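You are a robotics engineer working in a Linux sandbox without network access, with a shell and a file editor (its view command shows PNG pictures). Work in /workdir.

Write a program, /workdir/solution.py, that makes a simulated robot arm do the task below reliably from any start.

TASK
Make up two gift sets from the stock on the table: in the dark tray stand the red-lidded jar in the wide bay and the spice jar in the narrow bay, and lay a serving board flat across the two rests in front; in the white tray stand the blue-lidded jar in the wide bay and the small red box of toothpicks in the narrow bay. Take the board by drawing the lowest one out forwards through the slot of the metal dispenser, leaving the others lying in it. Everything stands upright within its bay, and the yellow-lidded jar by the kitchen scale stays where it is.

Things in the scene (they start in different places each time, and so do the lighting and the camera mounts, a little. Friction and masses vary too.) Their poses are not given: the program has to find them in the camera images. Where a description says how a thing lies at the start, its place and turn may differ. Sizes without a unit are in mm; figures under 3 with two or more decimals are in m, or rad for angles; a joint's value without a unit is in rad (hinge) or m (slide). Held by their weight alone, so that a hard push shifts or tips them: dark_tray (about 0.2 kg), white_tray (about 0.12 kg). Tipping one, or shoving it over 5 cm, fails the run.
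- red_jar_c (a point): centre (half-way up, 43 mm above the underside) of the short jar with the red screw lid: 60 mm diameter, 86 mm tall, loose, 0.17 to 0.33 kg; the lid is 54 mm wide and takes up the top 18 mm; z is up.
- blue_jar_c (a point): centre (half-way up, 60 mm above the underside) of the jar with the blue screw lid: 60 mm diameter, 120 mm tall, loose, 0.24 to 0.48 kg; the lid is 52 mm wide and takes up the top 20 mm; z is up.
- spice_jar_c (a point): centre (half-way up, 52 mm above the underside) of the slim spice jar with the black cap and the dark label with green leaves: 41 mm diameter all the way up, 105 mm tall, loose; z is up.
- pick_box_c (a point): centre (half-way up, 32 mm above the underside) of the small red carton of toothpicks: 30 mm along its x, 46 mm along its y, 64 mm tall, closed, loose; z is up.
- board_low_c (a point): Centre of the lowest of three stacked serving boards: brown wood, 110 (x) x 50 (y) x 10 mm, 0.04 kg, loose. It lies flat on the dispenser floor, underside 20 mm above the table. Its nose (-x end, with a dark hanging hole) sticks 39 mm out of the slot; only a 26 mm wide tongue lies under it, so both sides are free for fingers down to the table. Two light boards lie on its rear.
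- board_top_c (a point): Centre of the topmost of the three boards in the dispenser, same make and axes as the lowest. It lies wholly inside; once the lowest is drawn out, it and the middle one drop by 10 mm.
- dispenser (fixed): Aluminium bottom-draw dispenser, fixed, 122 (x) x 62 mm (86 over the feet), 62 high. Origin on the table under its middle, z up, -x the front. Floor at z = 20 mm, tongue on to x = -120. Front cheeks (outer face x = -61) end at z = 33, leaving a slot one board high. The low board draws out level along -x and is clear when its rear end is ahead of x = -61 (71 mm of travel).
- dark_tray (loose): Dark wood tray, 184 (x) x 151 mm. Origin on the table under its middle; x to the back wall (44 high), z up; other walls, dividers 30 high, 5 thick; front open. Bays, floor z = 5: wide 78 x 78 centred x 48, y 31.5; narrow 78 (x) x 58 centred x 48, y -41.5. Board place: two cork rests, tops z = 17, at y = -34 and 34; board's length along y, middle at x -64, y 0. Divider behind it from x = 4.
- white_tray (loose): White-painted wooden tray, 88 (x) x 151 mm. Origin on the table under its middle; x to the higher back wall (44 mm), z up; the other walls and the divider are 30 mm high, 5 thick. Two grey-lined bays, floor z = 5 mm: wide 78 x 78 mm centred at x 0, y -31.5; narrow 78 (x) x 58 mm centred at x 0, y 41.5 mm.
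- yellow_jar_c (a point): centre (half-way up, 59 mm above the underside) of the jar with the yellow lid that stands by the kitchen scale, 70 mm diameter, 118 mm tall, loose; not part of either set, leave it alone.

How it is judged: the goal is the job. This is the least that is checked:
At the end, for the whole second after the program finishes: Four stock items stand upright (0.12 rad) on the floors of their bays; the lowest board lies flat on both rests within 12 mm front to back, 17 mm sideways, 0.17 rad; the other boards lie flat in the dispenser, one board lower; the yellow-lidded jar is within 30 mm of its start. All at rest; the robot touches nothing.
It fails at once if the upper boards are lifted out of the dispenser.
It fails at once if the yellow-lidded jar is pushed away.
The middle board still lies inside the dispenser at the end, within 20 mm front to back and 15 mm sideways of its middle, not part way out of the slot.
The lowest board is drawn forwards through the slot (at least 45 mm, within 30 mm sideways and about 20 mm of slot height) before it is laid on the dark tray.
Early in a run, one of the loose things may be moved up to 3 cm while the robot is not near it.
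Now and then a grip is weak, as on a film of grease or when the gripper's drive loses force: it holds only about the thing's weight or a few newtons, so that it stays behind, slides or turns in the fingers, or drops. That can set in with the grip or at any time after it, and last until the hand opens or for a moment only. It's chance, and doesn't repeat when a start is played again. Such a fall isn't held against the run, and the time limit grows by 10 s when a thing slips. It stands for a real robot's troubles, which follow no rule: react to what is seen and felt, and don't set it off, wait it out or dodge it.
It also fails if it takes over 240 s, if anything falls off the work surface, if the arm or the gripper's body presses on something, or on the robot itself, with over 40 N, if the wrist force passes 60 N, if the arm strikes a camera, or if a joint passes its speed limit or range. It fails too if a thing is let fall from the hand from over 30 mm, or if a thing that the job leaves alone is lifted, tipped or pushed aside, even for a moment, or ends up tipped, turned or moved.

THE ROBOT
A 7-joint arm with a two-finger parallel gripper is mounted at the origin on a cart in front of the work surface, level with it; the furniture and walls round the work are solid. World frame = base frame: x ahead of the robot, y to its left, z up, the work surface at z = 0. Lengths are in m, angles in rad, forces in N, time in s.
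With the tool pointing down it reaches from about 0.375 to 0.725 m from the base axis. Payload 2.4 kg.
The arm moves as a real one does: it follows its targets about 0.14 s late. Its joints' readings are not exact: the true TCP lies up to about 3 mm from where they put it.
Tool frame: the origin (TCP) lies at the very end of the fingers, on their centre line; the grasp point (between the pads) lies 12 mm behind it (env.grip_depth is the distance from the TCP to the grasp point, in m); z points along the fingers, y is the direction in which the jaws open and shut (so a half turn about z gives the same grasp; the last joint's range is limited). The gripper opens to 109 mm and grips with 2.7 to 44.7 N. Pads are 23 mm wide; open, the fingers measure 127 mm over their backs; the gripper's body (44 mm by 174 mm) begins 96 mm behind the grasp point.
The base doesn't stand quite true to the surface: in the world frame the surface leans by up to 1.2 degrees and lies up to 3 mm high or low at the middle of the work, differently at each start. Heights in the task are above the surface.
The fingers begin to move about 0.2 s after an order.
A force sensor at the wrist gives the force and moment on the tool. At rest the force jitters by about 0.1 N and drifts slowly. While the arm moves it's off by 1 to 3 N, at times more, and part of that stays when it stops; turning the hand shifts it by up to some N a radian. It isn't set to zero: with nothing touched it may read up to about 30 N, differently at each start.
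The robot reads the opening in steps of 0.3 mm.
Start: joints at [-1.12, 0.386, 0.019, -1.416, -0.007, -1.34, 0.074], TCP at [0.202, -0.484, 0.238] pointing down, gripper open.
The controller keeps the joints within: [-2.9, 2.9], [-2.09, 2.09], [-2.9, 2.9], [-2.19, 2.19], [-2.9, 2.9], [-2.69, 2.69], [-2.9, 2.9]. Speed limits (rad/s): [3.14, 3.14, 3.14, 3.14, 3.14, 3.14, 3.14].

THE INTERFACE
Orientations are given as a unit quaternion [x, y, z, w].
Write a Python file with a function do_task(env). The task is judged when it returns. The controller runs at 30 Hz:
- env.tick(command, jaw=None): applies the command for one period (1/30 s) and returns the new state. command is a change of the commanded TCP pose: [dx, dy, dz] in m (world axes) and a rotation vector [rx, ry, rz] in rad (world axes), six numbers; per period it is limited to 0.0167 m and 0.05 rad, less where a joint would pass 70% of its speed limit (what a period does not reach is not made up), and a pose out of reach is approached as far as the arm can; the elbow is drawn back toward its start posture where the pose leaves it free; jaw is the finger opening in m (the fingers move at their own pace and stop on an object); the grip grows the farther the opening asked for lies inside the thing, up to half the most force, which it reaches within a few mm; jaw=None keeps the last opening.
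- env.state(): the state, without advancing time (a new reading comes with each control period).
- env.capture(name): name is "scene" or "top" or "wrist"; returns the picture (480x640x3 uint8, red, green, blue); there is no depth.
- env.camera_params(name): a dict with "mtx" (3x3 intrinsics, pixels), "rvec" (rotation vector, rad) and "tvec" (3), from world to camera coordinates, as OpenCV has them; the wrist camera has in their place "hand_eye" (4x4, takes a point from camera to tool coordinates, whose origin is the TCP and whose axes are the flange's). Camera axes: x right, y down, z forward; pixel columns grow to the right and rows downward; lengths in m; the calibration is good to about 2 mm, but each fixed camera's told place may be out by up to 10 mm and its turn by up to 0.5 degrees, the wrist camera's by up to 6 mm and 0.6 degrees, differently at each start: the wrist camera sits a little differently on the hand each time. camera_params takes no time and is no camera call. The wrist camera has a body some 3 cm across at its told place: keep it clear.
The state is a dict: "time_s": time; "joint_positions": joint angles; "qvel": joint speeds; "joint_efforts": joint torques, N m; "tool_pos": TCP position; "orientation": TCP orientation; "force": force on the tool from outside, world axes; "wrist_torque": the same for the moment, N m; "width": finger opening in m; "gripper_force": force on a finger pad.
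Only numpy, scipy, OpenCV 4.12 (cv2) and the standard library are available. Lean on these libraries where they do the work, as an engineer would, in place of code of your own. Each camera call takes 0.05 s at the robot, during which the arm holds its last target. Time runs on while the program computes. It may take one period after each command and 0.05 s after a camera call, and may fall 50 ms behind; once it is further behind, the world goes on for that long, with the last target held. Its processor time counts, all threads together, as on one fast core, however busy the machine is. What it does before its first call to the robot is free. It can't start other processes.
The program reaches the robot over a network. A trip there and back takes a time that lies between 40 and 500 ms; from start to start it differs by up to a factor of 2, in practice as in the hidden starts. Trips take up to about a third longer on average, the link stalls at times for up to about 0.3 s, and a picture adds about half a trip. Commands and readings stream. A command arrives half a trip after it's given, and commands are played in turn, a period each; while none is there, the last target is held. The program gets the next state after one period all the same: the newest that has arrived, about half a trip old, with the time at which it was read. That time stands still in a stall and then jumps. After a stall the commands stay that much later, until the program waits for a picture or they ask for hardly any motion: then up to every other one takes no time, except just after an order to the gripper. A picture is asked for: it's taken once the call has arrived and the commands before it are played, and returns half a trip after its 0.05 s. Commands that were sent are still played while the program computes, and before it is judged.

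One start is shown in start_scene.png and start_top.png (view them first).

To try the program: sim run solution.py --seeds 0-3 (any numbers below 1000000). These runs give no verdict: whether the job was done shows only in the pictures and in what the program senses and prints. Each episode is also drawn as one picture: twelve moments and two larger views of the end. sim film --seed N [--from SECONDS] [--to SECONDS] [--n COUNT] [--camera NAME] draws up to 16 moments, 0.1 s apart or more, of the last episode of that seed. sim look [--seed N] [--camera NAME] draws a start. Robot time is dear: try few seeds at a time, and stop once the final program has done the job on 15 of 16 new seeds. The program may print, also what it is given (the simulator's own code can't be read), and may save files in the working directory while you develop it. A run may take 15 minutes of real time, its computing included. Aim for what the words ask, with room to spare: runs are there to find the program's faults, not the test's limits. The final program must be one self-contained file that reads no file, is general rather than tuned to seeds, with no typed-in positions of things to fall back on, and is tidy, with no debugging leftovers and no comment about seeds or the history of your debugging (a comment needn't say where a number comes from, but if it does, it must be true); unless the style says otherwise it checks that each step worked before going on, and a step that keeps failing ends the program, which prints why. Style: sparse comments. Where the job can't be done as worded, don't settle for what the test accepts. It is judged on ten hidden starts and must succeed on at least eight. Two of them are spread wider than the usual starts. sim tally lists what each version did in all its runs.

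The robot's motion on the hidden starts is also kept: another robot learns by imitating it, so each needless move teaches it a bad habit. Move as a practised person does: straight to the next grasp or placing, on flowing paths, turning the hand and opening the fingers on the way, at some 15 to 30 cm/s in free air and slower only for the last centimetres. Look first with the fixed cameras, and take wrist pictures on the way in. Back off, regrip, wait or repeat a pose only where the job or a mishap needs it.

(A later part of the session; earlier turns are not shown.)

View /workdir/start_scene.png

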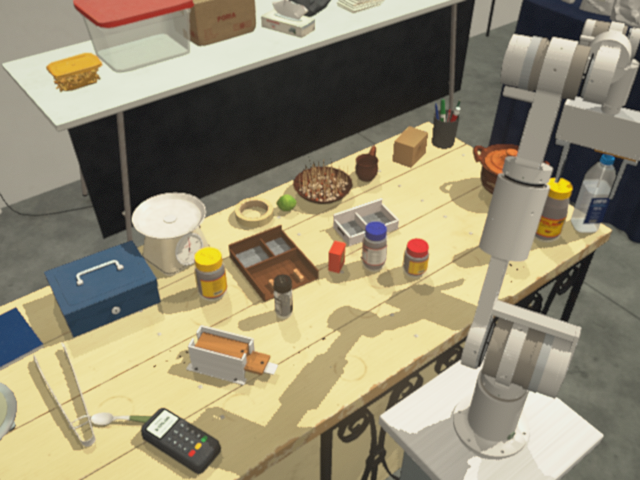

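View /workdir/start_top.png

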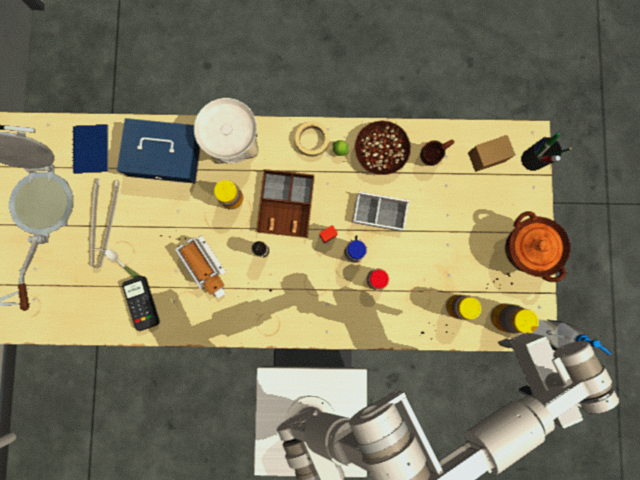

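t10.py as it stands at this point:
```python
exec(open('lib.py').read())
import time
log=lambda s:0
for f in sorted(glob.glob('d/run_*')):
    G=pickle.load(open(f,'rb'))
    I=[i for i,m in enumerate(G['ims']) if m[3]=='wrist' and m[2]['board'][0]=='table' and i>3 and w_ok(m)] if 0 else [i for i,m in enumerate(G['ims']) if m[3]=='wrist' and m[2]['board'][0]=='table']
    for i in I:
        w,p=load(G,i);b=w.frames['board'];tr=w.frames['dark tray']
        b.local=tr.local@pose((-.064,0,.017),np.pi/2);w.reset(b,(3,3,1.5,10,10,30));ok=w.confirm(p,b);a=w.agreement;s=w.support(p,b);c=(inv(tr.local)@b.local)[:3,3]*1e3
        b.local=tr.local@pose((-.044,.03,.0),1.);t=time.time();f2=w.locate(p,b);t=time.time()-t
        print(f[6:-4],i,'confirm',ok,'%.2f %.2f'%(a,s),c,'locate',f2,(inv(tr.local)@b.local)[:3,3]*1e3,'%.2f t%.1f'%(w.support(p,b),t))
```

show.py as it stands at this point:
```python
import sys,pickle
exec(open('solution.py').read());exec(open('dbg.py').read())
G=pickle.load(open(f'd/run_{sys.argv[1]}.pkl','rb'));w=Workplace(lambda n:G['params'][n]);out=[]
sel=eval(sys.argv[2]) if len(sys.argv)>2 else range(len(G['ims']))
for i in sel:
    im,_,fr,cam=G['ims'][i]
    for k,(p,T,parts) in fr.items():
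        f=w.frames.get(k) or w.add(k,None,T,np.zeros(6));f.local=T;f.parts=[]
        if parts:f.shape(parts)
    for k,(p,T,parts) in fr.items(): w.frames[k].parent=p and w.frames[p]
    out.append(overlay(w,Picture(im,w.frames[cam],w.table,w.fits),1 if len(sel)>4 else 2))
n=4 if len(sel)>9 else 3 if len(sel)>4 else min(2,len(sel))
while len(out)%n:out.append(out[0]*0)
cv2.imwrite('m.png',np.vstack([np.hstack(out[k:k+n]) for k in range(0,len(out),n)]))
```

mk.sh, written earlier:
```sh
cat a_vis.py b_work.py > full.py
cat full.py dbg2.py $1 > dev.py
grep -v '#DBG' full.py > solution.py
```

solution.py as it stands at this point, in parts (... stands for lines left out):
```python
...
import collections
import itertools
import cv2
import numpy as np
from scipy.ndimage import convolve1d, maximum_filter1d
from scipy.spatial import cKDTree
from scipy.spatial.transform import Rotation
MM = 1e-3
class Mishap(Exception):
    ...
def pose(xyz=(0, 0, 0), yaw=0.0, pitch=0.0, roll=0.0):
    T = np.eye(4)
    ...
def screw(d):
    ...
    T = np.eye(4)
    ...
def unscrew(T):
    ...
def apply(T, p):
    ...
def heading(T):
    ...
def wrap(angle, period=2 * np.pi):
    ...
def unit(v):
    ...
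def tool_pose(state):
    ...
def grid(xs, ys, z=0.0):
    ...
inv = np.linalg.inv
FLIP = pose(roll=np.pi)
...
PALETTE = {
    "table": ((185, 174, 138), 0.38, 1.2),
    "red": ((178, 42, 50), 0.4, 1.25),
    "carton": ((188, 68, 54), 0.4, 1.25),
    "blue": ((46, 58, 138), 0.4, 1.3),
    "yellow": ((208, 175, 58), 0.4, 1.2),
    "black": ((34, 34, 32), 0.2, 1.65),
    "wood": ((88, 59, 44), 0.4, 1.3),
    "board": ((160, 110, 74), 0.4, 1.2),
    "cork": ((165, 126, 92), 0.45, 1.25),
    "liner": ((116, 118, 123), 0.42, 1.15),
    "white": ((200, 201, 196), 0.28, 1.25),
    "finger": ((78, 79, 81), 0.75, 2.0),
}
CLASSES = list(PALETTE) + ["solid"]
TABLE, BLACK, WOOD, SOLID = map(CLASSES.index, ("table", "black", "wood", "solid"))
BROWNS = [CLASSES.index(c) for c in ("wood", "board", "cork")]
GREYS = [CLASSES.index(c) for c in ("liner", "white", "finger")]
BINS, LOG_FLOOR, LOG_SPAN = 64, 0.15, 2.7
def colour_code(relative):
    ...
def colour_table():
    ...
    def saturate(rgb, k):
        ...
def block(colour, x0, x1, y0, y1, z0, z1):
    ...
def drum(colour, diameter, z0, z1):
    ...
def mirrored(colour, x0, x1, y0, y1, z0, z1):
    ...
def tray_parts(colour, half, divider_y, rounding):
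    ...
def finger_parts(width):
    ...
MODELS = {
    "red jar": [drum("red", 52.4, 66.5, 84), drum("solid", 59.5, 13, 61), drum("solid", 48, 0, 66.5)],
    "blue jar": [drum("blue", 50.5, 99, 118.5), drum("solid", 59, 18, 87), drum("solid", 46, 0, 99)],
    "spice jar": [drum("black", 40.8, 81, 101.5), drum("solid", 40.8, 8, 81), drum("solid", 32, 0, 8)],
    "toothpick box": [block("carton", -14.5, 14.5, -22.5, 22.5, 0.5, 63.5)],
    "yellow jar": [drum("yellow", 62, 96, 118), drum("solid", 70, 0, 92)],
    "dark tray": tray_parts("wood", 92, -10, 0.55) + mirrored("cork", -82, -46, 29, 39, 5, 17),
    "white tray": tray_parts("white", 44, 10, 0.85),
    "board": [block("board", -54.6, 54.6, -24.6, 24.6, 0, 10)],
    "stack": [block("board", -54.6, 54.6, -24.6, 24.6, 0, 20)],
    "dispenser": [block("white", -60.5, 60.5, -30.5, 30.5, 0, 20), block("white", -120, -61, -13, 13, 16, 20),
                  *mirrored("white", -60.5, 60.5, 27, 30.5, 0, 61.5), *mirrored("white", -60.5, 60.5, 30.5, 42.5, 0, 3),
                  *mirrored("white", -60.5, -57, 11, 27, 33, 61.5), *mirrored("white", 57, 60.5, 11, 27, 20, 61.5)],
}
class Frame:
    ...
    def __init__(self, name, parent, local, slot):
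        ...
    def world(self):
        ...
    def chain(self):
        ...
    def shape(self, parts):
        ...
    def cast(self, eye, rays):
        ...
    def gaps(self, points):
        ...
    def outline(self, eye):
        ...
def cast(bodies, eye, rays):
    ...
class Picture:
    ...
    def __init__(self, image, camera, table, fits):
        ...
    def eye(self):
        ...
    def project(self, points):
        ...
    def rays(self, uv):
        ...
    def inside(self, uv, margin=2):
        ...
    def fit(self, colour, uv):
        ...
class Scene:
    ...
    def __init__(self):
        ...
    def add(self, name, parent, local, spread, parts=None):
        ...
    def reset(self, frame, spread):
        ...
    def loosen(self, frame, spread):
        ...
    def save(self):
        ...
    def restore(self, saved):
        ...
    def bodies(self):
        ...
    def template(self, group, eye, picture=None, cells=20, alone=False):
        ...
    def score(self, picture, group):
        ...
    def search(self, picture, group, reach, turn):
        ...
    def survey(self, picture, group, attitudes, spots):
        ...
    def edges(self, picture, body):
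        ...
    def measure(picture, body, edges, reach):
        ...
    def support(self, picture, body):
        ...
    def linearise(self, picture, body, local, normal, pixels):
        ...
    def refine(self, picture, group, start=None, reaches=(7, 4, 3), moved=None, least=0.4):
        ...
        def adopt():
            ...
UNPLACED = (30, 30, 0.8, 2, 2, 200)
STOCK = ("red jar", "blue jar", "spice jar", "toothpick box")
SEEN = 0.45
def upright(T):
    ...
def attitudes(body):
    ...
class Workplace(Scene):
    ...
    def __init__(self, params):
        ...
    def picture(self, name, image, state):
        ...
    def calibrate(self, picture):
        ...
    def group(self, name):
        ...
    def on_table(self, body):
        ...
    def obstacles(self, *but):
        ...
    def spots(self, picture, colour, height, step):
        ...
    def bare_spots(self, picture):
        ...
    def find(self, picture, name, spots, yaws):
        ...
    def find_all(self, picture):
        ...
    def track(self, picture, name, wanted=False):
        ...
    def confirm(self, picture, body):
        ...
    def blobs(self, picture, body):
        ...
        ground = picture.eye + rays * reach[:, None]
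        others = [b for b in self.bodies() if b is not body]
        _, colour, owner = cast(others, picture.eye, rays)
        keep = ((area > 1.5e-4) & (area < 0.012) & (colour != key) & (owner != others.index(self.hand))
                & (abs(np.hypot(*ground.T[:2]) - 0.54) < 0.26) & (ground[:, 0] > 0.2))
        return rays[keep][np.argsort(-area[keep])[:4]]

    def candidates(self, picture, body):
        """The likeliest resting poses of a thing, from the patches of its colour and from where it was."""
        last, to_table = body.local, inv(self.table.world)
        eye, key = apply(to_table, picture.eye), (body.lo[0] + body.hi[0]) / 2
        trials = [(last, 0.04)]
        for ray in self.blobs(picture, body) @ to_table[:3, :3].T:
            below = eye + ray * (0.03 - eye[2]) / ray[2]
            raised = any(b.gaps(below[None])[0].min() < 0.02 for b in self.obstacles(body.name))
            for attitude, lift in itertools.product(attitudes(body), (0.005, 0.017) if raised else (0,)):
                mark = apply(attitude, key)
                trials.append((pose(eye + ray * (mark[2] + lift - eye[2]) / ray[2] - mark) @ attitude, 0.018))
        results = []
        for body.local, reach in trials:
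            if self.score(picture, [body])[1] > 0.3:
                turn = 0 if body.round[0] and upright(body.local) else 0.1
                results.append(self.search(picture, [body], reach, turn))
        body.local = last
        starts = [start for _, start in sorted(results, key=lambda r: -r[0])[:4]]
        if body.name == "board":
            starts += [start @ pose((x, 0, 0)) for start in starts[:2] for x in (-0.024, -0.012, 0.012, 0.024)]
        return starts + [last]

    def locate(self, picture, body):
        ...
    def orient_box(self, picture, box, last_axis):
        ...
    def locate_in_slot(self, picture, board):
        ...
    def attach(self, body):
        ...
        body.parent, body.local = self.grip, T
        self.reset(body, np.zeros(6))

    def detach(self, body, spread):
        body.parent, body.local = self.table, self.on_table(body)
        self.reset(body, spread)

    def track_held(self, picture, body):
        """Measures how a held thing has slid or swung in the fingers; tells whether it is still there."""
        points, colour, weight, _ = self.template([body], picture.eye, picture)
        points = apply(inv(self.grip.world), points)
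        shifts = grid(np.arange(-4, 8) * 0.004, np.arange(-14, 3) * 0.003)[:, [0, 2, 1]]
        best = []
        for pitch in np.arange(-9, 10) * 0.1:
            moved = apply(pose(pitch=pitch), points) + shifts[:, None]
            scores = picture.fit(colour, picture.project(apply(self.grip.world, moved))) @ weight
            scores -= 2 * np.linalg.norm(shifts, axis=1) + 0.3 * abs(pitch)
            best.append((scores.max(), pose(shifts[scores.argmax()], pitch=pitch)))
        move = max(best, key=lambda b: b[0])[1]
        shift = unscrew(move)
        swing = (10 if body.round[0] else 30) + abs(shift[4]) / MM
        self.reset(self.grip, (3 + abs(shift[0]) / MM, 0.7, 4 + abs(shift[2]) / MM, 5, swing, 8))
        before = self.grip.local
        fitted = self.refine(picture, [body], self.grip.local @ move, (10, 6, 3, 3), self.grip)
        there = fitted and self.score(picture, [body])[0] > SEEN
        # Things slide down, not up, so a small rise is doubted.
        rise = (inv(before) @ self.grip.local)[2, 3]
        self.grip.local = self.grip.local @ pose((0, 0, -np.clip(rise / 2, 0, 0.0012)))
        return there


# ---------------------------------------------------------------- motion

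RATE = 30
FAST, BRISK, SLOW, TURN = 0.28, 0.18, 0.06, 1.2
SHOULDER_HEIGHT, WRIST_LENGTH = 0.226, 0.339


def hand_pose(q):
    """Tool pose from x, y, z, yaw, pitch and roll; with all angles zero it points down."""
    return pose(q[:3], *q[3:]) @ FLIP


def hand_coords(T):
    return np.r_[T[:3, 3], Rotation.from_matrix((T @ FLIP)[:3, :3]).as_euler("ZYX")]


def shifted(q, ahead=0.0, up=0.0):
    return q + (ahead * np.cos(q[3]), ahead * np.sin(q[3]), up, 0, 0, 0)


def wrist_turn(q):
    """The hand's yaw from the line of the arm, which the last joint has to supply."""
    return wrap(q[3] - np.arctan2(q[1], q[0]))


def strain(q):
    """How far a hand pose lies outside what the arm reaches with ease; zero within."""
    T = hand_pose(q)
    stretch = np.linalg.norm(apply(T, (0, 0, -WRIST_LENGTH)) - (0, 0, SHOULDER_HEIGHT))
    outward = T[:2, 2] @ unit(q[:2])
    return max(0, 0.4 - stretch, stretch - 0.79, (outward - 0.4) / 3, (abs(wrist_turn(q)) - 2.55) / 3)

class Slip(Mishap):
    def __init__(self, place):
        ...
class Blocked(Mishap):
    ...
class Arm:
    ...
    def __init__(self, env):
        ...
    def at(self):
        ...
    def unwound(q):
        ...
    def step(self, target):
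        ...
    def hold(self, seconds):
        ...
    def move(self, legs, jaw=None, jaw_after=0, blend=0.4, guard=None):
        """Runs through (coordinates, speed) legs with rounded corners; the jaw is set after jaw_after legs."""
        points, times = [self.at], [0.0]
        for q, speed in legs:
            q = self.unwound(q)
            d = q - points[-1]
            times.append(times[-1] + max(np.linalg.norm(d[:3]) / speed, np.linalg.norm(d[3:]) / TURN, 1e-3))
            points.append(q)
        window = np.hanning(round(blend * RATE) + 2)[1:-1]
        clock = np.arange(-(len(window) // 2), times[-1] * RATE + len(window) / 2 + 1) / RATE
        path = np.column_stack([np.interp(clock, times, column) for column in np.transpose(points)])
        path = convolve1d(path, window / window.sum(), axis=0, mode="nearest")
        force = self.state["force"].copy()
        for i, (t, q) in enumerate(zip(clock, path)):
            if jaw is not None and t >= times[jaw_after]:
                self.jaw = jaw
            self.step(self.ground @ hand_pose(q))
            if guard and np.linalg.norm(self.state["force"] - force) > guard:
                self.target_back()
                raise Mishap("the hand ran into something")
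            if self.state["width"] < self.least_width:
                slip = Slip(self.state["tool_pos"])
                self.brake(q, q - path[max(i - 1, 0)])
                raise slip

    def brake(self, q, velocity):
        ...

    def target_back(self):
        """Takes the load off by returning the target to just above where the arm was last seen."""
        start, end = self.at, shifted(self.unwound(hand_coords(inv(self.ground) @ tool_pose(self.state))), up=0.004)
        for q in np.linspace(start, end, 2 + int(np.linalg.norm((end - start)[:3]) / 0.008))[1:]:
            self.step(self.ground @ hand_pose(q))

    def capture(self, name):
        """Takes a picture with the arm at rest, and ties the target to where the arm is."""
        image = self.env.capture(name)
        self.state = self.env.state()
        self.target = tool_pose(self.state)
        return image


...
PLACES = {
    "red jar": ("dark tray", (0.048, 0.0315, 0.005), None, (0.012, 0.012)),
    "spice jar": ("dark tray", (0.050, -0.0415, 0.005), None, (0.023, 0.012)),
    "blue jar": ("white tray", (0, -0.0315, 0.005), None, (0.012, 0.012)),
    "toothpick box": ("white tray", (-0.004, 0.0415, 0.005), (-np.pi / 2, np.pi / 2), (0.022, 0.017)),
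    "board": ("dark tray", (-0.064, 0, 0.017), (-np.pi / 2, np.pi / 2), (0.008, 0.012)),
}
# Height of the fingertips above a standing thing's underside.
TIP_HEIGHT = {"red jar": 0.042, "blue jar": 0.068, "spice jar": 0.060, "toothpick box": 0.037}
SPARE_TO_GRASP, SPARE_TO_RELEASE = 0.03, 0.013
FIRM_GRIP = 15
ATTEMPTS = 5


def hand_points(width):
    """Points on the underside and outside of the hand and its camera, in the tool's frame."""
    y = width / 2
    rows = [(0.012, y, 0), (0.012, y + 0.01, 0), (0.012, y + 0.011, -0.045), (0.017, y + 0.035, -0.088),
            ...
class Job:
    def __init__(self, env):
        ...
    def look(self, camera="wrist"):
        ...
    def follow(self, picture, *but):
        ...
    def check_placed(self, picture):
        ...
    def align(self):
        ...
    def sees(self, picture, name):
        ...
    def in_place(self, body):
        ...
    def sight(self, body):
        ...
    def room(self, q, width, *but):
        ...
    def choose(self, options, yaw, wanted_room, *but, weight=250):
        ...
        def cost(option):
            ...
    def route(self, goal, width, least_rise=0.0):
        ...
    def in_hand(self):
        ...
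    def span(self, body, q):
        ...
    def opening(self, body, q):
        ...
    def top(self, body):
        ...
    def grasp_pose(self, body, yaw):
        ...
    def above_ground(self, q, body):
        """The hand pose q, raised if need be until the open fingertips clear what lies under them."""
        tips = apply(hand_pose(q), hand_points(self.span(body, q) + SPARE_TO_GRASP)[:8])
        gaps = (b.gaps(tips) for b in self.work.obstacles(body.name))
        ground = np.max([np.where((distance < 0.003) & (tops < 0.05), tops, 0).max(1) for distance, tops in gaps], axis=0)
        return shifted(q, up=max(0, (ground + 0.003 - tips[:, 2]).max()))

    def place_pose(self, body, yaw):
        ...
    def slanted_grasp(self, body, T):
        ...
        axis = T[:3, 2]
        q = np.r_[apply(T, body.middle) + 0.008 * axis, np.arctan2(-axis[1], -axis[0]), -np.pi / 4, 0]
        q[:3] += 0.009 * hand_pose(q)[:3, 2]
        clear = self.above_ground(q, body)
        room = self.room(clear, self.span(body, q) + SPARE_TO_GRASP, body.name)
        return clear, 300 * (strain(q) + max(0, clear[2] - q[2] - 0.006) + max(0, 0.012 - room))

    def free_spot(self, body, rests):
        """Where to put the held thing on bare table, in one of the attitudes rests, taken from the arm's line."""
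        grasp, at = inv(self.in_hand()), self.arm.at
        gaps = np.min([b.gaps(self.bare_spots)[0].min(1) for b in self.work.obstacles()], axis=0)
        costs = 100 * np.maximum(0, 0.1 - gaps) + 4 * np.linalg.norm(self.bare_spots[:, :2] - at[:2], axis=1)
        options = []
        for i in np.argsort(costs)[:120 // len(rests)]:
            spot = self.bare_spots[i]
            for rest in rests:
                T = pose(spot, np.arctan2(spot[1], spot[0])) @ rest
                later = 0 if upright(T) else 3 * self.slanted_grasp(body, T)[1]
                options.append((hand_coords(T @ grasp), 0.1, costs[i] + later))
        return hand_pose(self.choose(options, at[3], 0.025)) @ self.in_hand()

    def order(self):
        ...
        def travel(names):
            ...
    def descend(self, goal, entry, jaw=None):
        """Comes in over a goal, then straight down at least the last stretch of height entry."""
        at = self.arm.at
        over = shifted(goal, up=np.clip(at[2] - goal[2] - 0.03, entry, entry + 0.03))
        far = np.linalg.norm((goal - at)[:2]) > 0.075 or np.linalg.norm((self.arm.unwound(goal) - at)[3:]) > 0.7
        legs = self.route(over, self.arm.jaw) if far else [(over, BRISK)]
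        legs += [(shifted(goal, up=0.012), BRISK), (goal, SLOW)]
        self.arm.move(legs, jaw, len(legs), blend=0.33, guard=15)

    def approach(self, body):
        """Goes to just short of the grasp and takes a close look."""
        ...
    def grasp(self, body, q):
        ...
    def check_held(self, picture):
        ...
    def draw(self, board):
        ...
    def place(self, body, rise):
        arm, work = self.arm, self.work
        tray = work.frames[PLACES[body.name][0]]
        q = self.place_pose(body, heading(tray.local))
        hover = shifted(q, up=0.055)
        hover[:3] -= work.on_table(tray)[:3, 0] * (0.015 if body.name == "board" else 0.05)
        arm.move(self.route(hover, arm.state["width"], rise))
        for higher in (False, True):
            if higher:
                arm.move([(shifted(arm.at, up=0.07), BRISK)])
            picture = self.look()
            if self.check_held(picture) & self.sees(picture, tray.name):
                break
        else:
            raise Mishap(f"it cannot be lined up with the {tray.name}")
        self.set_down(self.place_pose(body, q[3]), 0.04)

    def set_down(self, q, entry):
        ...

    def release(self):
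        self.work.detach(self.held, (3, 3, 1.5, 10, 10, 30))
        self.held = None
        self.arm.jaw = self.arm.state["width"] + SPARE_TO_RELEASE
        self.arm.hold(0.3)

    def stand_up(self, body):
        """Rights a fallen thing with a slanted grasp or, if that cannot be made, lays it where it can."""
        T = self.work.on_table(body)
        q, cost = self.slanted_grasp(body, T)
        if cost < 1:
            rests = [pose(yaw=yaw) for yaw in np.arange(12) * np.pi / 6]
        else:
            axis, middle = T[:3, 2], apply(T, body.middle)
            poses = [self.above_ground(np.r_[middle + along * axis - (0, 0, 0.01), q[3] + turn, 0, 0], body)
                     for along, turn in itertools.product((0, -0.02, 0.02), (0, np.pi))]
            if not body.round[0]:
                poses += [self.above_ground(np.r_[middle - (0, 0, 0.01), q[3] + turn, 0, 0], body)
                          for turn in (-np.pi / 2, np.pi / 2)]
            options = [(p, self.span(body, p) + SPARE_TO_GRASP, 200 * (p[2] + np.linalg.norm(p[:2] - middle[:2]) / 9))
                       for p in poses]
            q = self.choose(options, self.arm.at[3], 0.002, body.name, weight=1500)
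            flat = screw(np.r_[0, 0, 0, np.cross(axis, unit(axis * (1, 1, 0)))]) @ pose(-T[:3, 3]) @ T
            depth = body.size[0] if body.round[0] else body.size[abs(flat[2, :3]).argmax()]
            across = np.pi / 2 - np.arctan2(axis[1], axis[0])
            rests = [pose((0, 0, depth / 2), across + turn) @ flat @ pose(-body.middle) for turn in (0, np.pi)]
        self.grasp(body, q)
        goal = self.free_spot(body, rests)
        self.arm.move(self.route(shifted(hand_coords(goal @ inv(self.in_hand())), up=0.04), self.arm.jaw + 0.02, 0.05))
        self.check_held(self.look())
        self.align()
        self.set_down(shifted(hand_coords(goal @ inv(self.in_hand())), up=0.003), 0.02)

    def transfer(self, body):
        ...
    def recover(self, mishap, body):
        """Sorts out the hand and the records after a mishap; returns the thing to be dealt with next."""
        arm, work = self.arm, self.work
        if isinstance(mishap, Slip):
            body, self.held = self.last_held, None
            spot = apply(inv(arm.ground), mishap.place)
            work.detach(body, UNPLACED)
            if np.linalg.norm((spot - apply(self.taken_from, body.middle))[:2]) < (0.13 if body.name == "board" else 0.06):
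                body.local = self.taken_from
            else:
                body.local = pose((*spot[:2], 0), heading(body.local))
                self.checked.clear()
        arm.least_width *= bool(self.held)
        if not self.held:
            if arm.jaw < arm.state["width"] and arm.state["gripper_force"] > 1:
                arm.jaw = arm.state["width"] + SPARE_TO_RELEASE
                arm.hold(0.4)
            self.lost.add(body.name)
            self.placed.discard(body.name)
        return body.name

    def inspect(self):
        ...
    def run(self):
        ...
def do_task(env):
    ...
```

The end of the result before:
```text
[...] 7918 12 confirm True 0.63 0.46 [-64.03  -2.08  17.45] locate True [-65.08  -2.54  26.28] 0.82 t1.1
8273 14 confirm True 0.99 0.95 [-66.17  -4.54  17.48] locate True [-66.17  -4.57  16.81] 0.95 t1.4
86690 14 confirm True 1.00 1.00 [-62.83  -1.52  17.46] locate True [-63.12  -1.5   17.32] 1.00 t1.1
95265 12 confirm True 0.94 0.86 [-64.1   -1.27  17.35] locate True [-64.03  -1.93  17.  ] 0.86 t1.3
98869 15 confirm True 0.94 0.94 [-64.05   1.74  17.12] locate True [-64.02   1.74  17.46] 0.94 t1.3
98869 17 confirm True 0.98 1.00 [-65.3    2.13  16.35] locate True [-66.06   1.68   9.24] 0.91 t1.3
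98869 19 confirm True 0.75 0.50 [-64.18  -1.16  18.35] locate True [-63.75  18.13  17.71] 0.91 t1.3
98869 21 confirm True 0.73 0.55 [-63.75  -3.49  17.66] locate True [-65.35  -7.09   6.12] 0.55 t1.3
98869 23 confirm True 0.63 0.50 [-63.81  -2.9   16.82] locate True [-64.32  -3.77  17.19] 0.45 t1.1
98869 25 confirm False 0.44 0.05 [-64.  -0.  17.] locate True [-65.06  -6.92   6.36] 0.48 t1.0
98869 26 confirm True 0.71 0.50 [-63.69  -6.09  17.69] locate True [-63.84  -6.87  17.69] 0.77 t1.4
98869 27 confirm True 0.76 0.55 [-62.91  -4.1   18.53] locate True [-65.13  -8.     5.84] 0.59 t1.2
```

```bash
cd /workdir; python3 - <<'E'
s=open('b_work.py').read()
def rep(a,b):
    global s
    assert a in s,a
    s=s.replace(a,b)
rep('''            below = eye + ray * (0.03 - eye[2]) / ray[2]
            raised = any(b.gaps(below[None])[0].min() < 0.02 for b in self.obstacles(body.name))
            for attitude, lift in itertools.product(attitudes(body), (0.005, 0.017) if raised else (0,)):
                mark = apply(attitude, key)
                trials.append((pose(eye + ray * (mark[2] + lift - eye[2]) / ray[2] - mark) @ attitude, 0.018))
''','''            for attitude in attitudes(body):
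                mark = apply(attitude, key)
                trials.append((pose(eye + ray * (mark[2] - eye[2]) / ray[2] - mark) @ attitude, 0.018))
''')
rep('''        for body.local, reach in trials:
''','''        for T, reach in trials:
            body.local = self.rested(body, T, eye, 0.017)
''')
rep("        return starts + [last]\n",'''        return [self.rested(body, start, eye, 0.05) for start in starts] + [last]
''')
rep("    def candidates(self",'''    def ground(self, points, margin, highest, *but):
        """Height of the tray or dispenser part, up to highest, that lies under or near each point."""
        gaps = (b.gaps(points) for b in self.obstacles(*but))
        return np.max([np.where((distance < margin) & (tops < highest + 0.003), tops, 0).max(1)
                       for distance, tops in gaps], axis=0)

    def rested(self, body, T, eye, highest):
        """The pose T, moved along the line of sight until the thing lies on what is under it."""
        inner = body.middle + body.size * np.array(list(itertools.product(np.linspace(-0.3, 0.3, 7), repeat=3)))
        sight = apply(T, body.middle) - eye
        gap = self.ground(apply(T, inner), 0, highest, body.name).max() - apply(T, body.corners)[:, 2].min()
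        return pose(sight * gap / sight[2]) @ T

    def candidates(self''')
rep('''        gaps = (b.gaps(tips) for b in self.work.obstacles(body.name))
        ground = np.max([np.where((distance < 0.003) & (tops < 0.05), tops, 0).max(1) for distance, tops in gaps], axis=0)
''','''        ground = self.work.ground(tips, 0.003, 0.045, body.name)
''')
rep("self.rested(body, start, eye, 0.05)","self.rested(body, start, eye, 0.03)")
rep("np.linspace(-0.3, 0.3, 7), repeat=3","np.linspace(-0.3, 0.3, 4), repeat=3")
open('b_work.py','w').write(s)
E
sh mk.sh; OMP_NUM_THREADS=1 python3 t10.py;  python3 show.py 589 '[29,30]'
```

View /workdir/m.png

```text
16687 12 confirm True 0.88 0.59 [-64.51   0.82  16.39] locate True [-64.61   0.81  16.96] 0.59 t1.1
41802 12 confirm True 1.00 1.00 [-64.41  -0.54  17.22] locate True [-64.38  -0.52  17.16] 1.00 t1.3
45656 12 confirm True 1.00 1.00 [-63.42  -0.66  16.8 ] locate True [-63.3   -1.04   9.  ] 1.00 t1.2
51818 12 confirm True 1.00 1.00 [-63.73  -1.51  17.96] locate True [-63.64  -1.54  17.48] 1.00 t1.2
589 29 confirm False 0.00 0.00 [-64.   0.  17.] locate True [-122.61  154.88    0.64] 1.00 t1.3
589 30 confirm False 0.16 0.00 [-64.  -0.  17.] locate True [-122.44  155.79    0.47] 1.00 t1.2
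589 32 confirm True 0.97 0.95 [-64.83  -0.88  16.38] locate True [-64.78 -10.71   5.64] 0.50 t1.1
61495 13 confirm True 0.92 0.91 [-65.46   1.09  17.69] locate True [-65.41   1.09  17.36] 0.91 t1.1
63223 13 confirm True 0.92 0.92 [-65.96  -0.74  16.89] locate True [-66.2   -1.09   9.5 ] 0.91 t1.2
64591 12 confirm True 0.99 0.91 [-64.6   -2.85  17.48] locate True [-64.57  -2.89  17.31] 0.95 t1.3
64591 14 confirm True 0.98 0.95 [-64.93  -0.64  17.22] locate True [-64.93  -0.67  17.06] 0.95 t1.6
75852 13 confirm True 0.97 0.91 [-65.18  -1.36  17.01] locate True [-65.17  -1.39  17.  ] 0.91 t1.0
77184 12 confirm True 1.00 1.00 [-63.23  -1.46  17.11] locate True [-63.24  -1.48  17.05] 1.00 t1.2
7918 12 confirm True 0.63 0.46 [-64.03  -2.08  17.45] locate True [-65.08  -2.53  26.22] 0.82 t1.1
8273 14 confirm True 0.99 0.95 [-66.17  -4.54  17.48] locate True [-66.17  -4.56  17.27] 0.95 t1.3
86690 14 confirm True 1.00 1.00 [-62.83  -1.52  17.46] locate True [-63.53  -1.38  17.65] 0.86 t1.1
95265 12 confirm True 0.94 0.86 [-64.1   -1.27  17.35] locate True [-64.1   -1.26  17.21] 0.86 t1.3
98869 15 confirm True 0.94 0.94 [-64.05   1.74  17.12] locate True [-64.03   1.74  17.04] 0.94 t1.2
98869 17 confirm True 0.98 1.00 [-65.3    2.13  16.35] locate True [-65.33   2.11  16.54] 1.00 t1.2
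98869 19 confirm True 0.75 0.50 [-64.18  -1.16  18.35] locate True [-63.67  17.47  16.68] 0.91 t1.2
98869 21 confirm True 0.73 0.55 [-63.75  -3.49  17.66] locate True [-65.7   -7.28   5.4 ] 0.55 t1.1
98869 23 confirm True 0.63 0.50 [-63.81  -2.9   16.82] locate True [-64.05  -9.03   4.81] 0.44 t0.9
98869 25 confirm False 0.44 0.05 [-64.  -0.  17.] locate True [-63.12  -3.32  17.85] 0.50 t0.8
98869 26 confirm True 0.71 0.50 [-63.69  -6.09  17.69] locate True [-63.95  -7.01  15.21] 1.00 t1.3
98869 27 confirm True 0.76 0.55 [-62.91  -4.1   18.53] locate True [-63.59  -7.56   7.83] 0.50 t0.9
```

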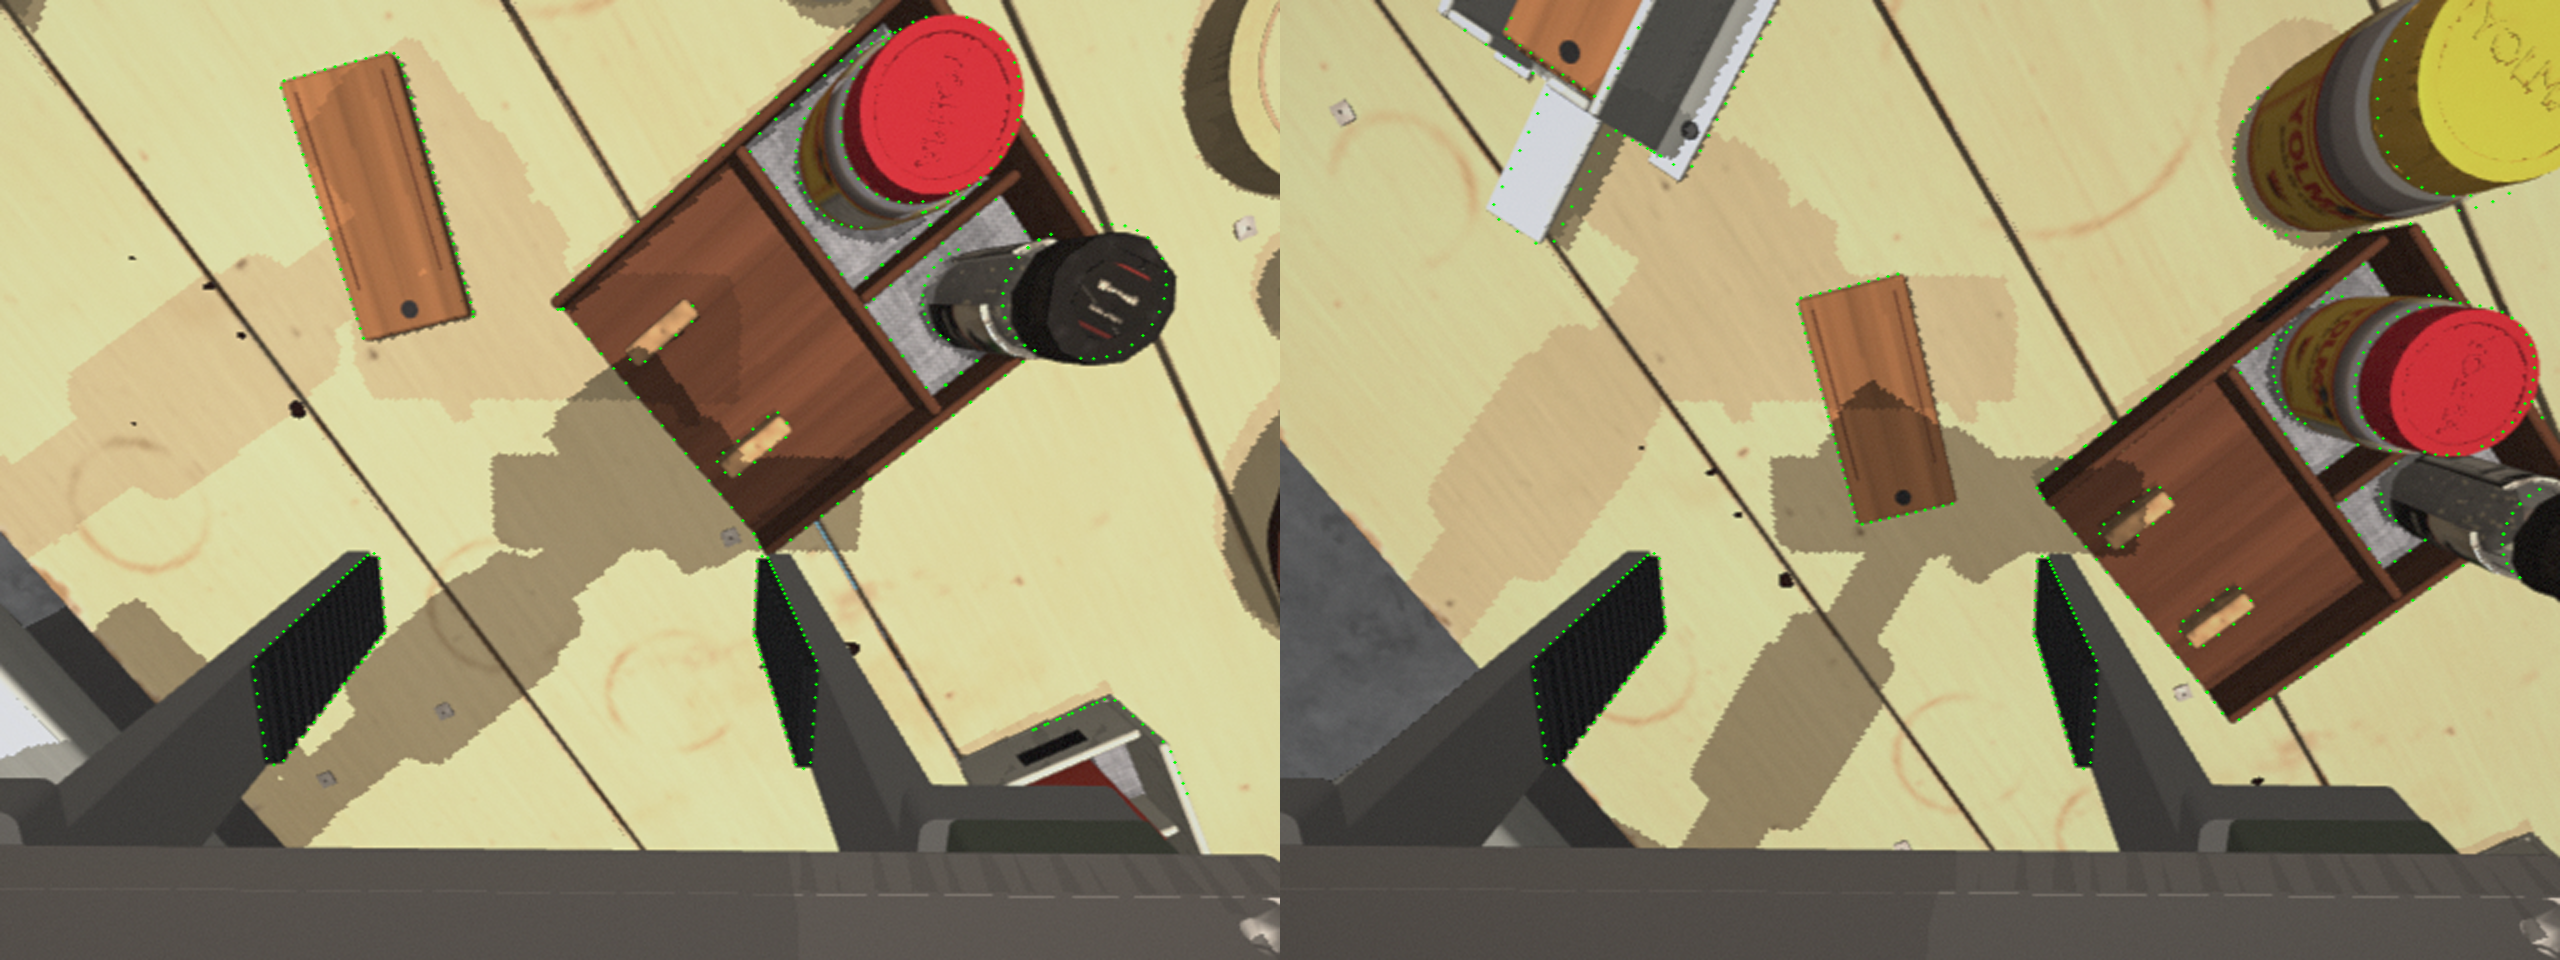

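```bash
cd /workdir; python3 - <<'E'
s=open('b_work.py').read()
def rep(a,b):
    global s
    assert a in s,a
    s=s.replace(a,b)
rep("self.ground(apply(T, inner), 0, highest","self.ground(apply(T, inner), 0.006, highest")
a=s.index("    def track_held");b=s.index("# ---------------------------------------------------------------- motion")
s=s[:a]+'''    def track_held(self, picture, body):
        """Measures how a held thing has slid or swung in the fingers; tells whether it is seen there."""
        before = self.grip.local
        if body.name == "board":
            seen = self.fit_held_board(picture, body)
        else:
            self.fit_held(picture, body, self.held_shift(picture, body, np.arange(-6, 7) * 0.1))
            seen = self.score(picture, [body])[0] > SEEN
        log(f"   held {body.name} fit {unscrew(inv(before)@self.grip.local)*1e3} agree {self.agreement:.2f} score {self.score(picture, [body])[0]:.2f} sup {body.name=='board' and self.support(picture, body):.2f}")  #DBG
        # Things slide down, not up, so a small rise is doubted.
        rise = (inv(before) @ self.grip.local)[2, 3]
        self.grip.local = self.grip.local @ pose((0, 0, -np.clip(rise / 2, 0, 0.0012)))
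        return seen

    def held_shift(self, picture, body, pitches):
        """The slide and swing in the fingers that best agree with a picture's colours, small ones preferred."""
        points, colour, weight, _ = self.template([body], picture.eye, picture)
        points = apply(inv(self.grip.world), points)
        shifts = grid(np.arange(-4, 6) * 0.004, np.arange(-14, 3) * 0.003)[:, [0, 2, 1]]
        results = []
        for pitch in pitches:
            moved = apply(pose(pitch=pitch), points) + shifts[:, None]
            scores = picture.fit(colour, picture.project(apply(self.grip.world, moved))) @ weight
            scores -= 2 * np.linalg.norm(shifts, axis=1) + 0.3 * abs(pitch)
            results.append((scores.max(), pose(shifts[scores.argmax()], pitch=pitch)))
        return max(results, key=lambda r: r[0])[1]

    def fit_held(self, picture, body, move):
        x, _, z, _, pitch, _ = abs(unscrew(move)) / MM
        self.reset(self.grip, (3 + x, 0.7, 4 + z, 5, (10 if body.round[0] else 30) + pitch, 8))
        fitted = self.refine(picture, [body], self.grip.local @ move, (10, 6, 3, 3), self.grip)
        if not fitted and x + z > 15:
            self.grip.local = self.grip.local @ move
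        return fitted

    def fit_held_board(self, picture, board):
        """Goes by the board's edges, since its colour is much like the dark tray's."""
        saved, best = self.save(), (0.5, None)
        swings = [pose(pitch=pitch) for pitch in (*np.arange(1, 11) * 0.15, -0.2, -0.4)]
        for move in [np.eye(4), self.held_shift(picture, board, [0]), *swings]:
            if self.fit_held(picture, board, move) and self.score(picture, [board])[0] > SEEN:
                best = max(best, (self.support(picture, board), self.save()), key=lambda b: b[0])
            self.restore(saved)
            if best[0] > 0.75:
                break
        if best[1]:
            self.restore(best[1])
        return bool(best[1])


'''+s[b:]
rep("np.linalg.norm(d[3:]) / TURN, 1e-3))","np.linalg.norm(d[3:] * (1 + abs(q[4]), 2, 2)) / TURN, 1e-3))")
rep('''        legs = self.route(over, self.arm.jaw) if far else [(over, BRISK)]
''','''        legs = self.route(over, self.arm.jaw) if far else [(over, BRISK)]
        if abs(goal[4] - at[4]) > 0.5:
            self.arm.move(legs)
            self.arm.settle()
            legs = []
''')
rep('''    def capture(self, name):
        """Takes a picture with the arm at rest, and ties the target to where the arm is."""
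''','''    def settle(self):
        """Waits for the arm to arrive, and ties the target to where it is."""
        self.hold(1.0)
        self.target = tool_pose(self.state)

    def capture(self, name):
        """Takes a picture with the arm at rest, and ties the target to where the arm is."""
''')
rep('''            if self.check_held(picture) & self.sees(picture, tray.name):
                break
''','''            held = self.check_held(picture)
            if body.name == "board" and (work.on_table(body)[2, 2] < 0.93 if held else higher):
                self.lay_down(body, held)
                raise Mishap("it swung down in the fingers")
            if self.sees(picture, tray.name) and held:
                break
''')
rep("    def stand_up(self",'''    def lay_down(self, board, seen):
        """Stands a hanging board's low end on bare table and lowers the hand around it until the board lies flat."""
        arm, work = self.arm, self.work
        if not seen:
            work.grip.local = work.grip.local @ pose(pitch=1.3)
        at, T = arm.at, work.on_table(board)
        ends = apply(T, [(-0.055, 0, 0.005), (0.055, 0, 0.005)])
        arm_to_end = ends[ends[:, 2].argmin()] - apply(hand_pose(at), (0, 0, -0.009))
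        length = np.linalg.norm(arm_to_end)
        ahead = arm_to_end[:2] @ (np.cos(at[3]), np.sin(at[3]))
        side, slope = (-1 if ahead < -0.02 else 1), np.arctan2(-arm_to_end[2], abs(ahead))
        spot = self.bare_spots[self.spot_costs().argmin()]
        end = shifted(np.r_[spot, at[3], 0, 0], side * length / 2)
        arc = [shifted(end, -side * length * np.cos(a), length * np.sin(a) * 0.96) for a in np.linspace(slope, 0.07, 8)]
        arm.move(self.route(shifted(arc[0], up=0.02), arm.state["width"]))
        arm.move([(q, 0.08) for q in arc], guard=25)
        self.release()
        board.local = pose(spot, at[3])

    def stand_up(self''')
rep('''        gaps = np.min([b.gaps(self.bare_spots)[0].min(1) for b in self.work.obstacles()], axis=0)
        costs = 100 * np.maximum(0, 0.1 - gaps) + 4 * np.linalg.norm(self.bare_spots[:, :2] - at[:2], axis=1)
        options = []
''','''        costs, options = self.spot_costs(), []
''')
rep("    def free_spot(self",'''    def spot_costs(self):
        """For each bare spot, how crowded and how far away it is."""
        gaps = np.min([b.gaps(self.bare_spots)[0].min(1) for b in self.work.obstacles()], axis=0)
        return 100 * np.maximum(0, 0.1 - gaps) + 4 * np.linalg.norm(self.bare_spots[:, :2] - self.arm.at[:2], axis=1)

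    def free_spot(self''')
rep("ATTEMPTS = 5","ATTEMPTS = 6")
open('b_work.py','w').write(s)
E
sh mk.sh; cat > t11.py <<'E'
exec(open('lib.py').read())
import time
for f in sorted(glob.glob('d/run_*')):
    G=pickle.load(open(f,'rb'))
    for i in [i for i,m in enumerate(G['ims']) if m[3]=='wrist' and m[2]['board'][0]=='grip'][:2]:
        w,p=load(G,i);t=time.time();print(f[6:-4],end=' ');r=w.track_held(p,w.frames['board']);t=time.time()-t
        if not r or t>.12:print('      ^^^',r,round(t,2))
E
OMP_NUM_THREADS=1 python3 t11.py
cat > swing.py <<'E'

# development only: nearly lets go of the board for a moment after the draw
_step=Arm.step;_init=Job.__init__;J={}
def init(self,env): _init(self,env);J.update(j=self,n=0,done=False)
Job.__init__=init
def step(self,T):
    j=J['j'];keep=self.jaw
    if j.held and j.held.name=='board' and not J['done'] and self.at[2]>.07: J.update(done=True,n=NT,w=self.state['width']+DW);log('WEAK')
    if J['n']>0: J['n']-=1;self.jaw=J['w']
    _step(self,T);self.jaw=keep
Arm.step=step
Job.order=lambda self:['board']
Job.inspect=lambda self,f=Job.inspect:[n for n in f(self) if n=='board']
E
(cat swing.py; echo "NT=25;DW=.0003") > sw.py; sh mk.sh sw.py;  sim run dev.py --seeds 10 > o.txt; grep -v -E 'find|track|moved|bare' o.txt
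```

```text
16687    held board fit [ 0.01 -0.01  0.02  0.43 -0.68  0.53] agree 0.97 score 0.94 sup 0.98
16687    held board fit [ 0.01  0.01 -0.02  0.01  2.38 -0.02] agree 0.96 score 0.92 sup 0.94
41802    held board fit [ 0.05 -0.02  0.09  0.22  1.07  1.05] agree 0.97 score 0.92 sup 1.00
41802    held board fit [ 0.01 -0.   -0.02  0.    2.38  1.01] agree 0.94 score 0.85 sup 0.91
45656    held board fit [ 0.   -0.01  0.01  0.24 -0.    0.03] agree 0.99 score 0.94 sup 1.00
45656    held board fit [ 0.14 -0.    0.25  0.18 13.37  0.94] agree 0.93 score 0.88 sup 0.92
51818    held board fit [  0.2   -0.03   2.55   0.49 -16.11  -2.46] agree 0.97 score 0.92 sup 0.98
51818    held board fit [  0.18  -0.1    1.8    0.48 -12.04   0.11] agree 0.91 score 0.94 sup 0.88
589    held board fit [ 0.   -0.02  0.03  0.3  -1.12  0.82] agree 0.97 score 0.77 sup 0.98
589    held board fit [ 0. -0.  0.  0.  0. -0.] agree 0.81 score 0.81 sup 0.45
      ^^^ False 0.57
61495    held board fit [  0.13  -0.04   2.43   0.51 -15.29  -1.96] agree 1.00 score 0.94 sup 1.00
61495    held board fit [  0.16  -0.08   1.68   0.5  -11.2   -0.5 ] agree 0.96 score 0.93 sup 0.94
63223    held board fit [-0.01 -0.01 -0.02  0.29 -1.2   0.51] agree 1.00 score 0.95 sup 1.00
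63223    held board fit [ 0.04 -0.    0.02  0.17  3.95  0.94] agree 0.90 score 0.89 sup 0.85
64591    held board fit [  0.13  -0.07   2.14   0.14 -14.25  -0.18] agree 0.99 score 0.79 sup 0.95
64591    held board fit [  0.14  -0.09   1.61   0.64 -10.38   0.46] agree 0.93 score 0.78 sup 0.92
75852    held board fit [-0.02 -0.   -0.04  0.21 -2.06  0.12] agree 1.00 score 0.92 sup 0.98
75852    held board fit [ 0.01 -0.    0.02  0.34  0.29  0.18] agree 0.90 score 0.98 sup 0.88
77184    held board fit [  0.15  -0.06   1.43   0.91 -12.9   -2.27] agree 1.00 score 0.97 sup 1.00
77184    held board fit [  0.13  -0.07   1.25   0.74 -15.36  -2.07] agree 1.00 score 0.93 sup 1.00
7918    held board fit [ 0.27  0.05  1.21 -0.01  0.86 -0.8 ] agree 0.97 score 0.94 sup 0.98
7918    held board fit [  0.13  -0.03   1.25   0.53 -16.69  -1.96] agree 0.91 score 0.93 sup 0.89
8273    held board fit [  0.13  -0.05   2.39   1.15 -18.04  -2.39] agree 1.00 score 0.92 sup 1.00
8273    held board fit [ 0.79 -0.04  3.31 -0.81  4.67 -1.88] agree 0.91 score 0.87 sup 0.82
86690    held board fit [  0.14  -0.01   1.43   0.18 -21.01  -4.5 ] agree 0.97 score 0.87 sup 0.98
86690    held board fit [  0.05  -0.09   1.16  -0.09 -19.63  -0.72] agree 0.96 score 0.83 sup 0.94
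95265    held board fit [  0.11  -0.02   2.66   0.44 -16.26  -3.37] agree 1.00 score 0.77 sup 1.00
95265    held board fit [ 0.12 -0.02  1.81  0.16 -9.11 -1.52] agree 0.89 score 0.80 sup 0.86
98869    held board fit [-0.   -0.01 -0.02  0.37 -0.41  0.48] agree 0.99 score 0.91 sup 1.00
98869    held board fit [-0.03  0.02 -0.15 -0.05  6.64  1.4 ] agree 0.90 score 0.92 sup 0.86
seed 10: ran (27.66 s, 3.85 s of it while the program computed)
  peaks (forces smoothed over 0.04 s; joint_speed as a share of its limit): {'wrist_N': 2.25, 'joint_speed': 0.48}
  printed:
       7.1 grip board width 49.7 force 22.3 q [0.47 0.42 0.02 0.58 0.   0.  ]
       8.4    held board fit [ 1.12 -0.01  1.57  0.57 -7.96  6.4 ] agree 0.96 score 0.92 sup 1.00
       9.6 WEAK
    Trouble with the board: it slipped out of the fingers
      12.2    slot 0.00 -0.124
      14.5    slot -0.00 -0.124
      14.5    locate board True 0.92 sup 1.00 mid [434.12 145.64   6.18] axis [0. 0. 1.]
      17.1    slot -0.00 -0.124
      17.1    locate board True 0.93 sup 1.00 mid [435.2  146.02   6.08] axis [0. 0. 1.]
      17.1    locate board True 0.93 sup 1.00 mid [435.18 146.02   6.14] axis [0. 0. 1.]
      17.1    in_place board [-102.7  100.6  -15.3] tilt 0.002 yaw 0.743
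      20.8 grip board width 49.7 force 23.3 q [0.41 0.13 0.   0.57 0.   0.  ]
      22.6    held board fit [ 1.61  0.04 -0.69  0.52 -4.82 -6.32] agree 0.92 score 0.89 sup 0.88
      24.1 place board q [ 0.51 -0.    0.02  1.4   0.    0.  ]
      25.6    confirm board wrist 0.89 1.00
      25.6    in_place board [-0.58 -1.33  0.54] tilt 0.002 yaw 1.563
    Both gift sets are made up.
    dump 41802
seed 10 drawn, picture: /workdir/pics/film_22_10.png
1 run
```

```bash
cd /workdir; python3 - <<'E'
s=open('b_work.py').read()
def rep(a,b):
    global s
    assert a in s,a
    s=s.replace(a,b)
rep("saved, best = self.save(), (0.5, None)","saved, best = self.save(), (0.58, None)")
rep("best = max(best, (self.support(picture, board), self.save()), key=lambda b: b[0])","merit = (self.agreement + self.support(picture, board)) / 2\n                best = max(best, (merit, self.save()), key=lambda b: b[0])")
rep('''            if np.linalg.norm((spot - apply(self.taken_from, body.middle))[:2]) < (0.13 if body.name == "board" else 0.06):
''','''            away = spot - apply(self.taken_from, body.middle)
            if np.linalg.norm(away[:2]) < body.size[0] * 0.6 + 0.04 and away[2] < body.size[2] / 2 + 0.06:
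''')
open('b_work.py','w').write(s)
E
cat > sw.py <<'E'

# development only: leaves the board hanging steeply in the fingers, unknown to the program
Job.order=lambda self:['board']
Job.inspect=lambda self,f=Job.inspect:[n for n in f(self) if n=='board']
_gp=Job.grasp_pose;_dr=Job.draw;_g=Job.grasp
def grasp(self,b,q):
    if b.parent is not self.work.table: q=q+(0,0,.003,0,-.7,0)
    _g(self,b,q)
def draw(self,b):
    _dr(self,b);q=shifted(self.arm.at,0,.11);self.arm.move([(q,.15)]);q[4]=0;self.arm.move([(q,.15)]);self.arm.settle()
    self.work.grip.local=self.work.grip.local@pose(pitch=-.7);log('SWUNG')
Job.grasp=grasp;Job.draw=draw
E
sh mk.sh sw.py;  sim run dev.py --seeds 10 > o.txt; grep -v -E 'find|track|moved|bare' o.txt
```

```text
seed 10: ran (42.14 s, 3.15 s of it while the program computed)
  peaks (forces smoothed over 0.04 s; joint_speed as a share of its limit): {'wrist_N': 7.72, 'joint_speed': 0.54}
  printed:
       9.7 grip board width 49.7 force 22.3 q [ 0.47  0.42  0.02  0.58 -0.7   0.  ]
      11.1    held board fit [ 1.56  0.06 -0.3   0.3   5.75  1.49] agree 0.96 score 0.94 sup 0.91
      12.4    held board fit [  0.62  -0.24  -0.13  -6.81  57.06 -20.31] agree 0.92 score 0.95 sup 0.91
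      13.7    held board fit [ 0.42  0.24  0.67  1.72 35.46  3.81] agree 0.99 score 0.95 sup 0.95
      18.0 SWUNG
      20.8    held board fit [ -1.84  -0.04  -0.82  -2.33 619.62  -5.06] agree 0.87 score 0.92 sup 0.77
    Trouble with the board: it swung down in the fingers
      26.0    slot 0.00 -0.120
      26.0    locate board True 0.95 sup 1.00 mid [391.94 140.31   6.38] axis [0. 0. 1.]
      26.0    in_place board [-139.19   81.84  -15.6 ] tilt 0.002 yaw -1.547
      29.6 grip board width 49.7 force 22.3 q [ 0.39  0.11  0.   -1.73  0.    0.  ]
    Trouble with the board: it slipped out of the fingers
      31.8    slot 0.00 -0.116
      31.8    locate board True 0.95 sup 1.00 mid [391.56 139.99   6.35] axis [0. 0. 1.]
      31.8    locate board True 0.95 sup 1.00 mid [391.58 140.     6.28] axis [0. 0. 1.]
      31.8    in_place board [-139.35   81.57  -15.69] tilt 0.002 yaw 1.611
      35.3 grip board width 49.7 force 22.3 q [0.39 0.11 0.   4.57 0.   0.  ]
      36.7    held board fit [ -2.94  -0.04  -2.73   0.16 -17.24  17.28] agree 0.89 score 0.96 sup 0.73
      38.5 place board q [ 0.51 -0.    0.02 -1.76  0.02 -0.  ]
      40.1    confirm board wrist 0.96 0.79
      40.1    in_place board [ 1.52  0.88 -1.75] tilt 0.006 yaw 1.577
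    Both gift sets are made up.
    dump 41802
seed 10 drawn, picture: /workdir/pics/film_23_10.png
1 run
```

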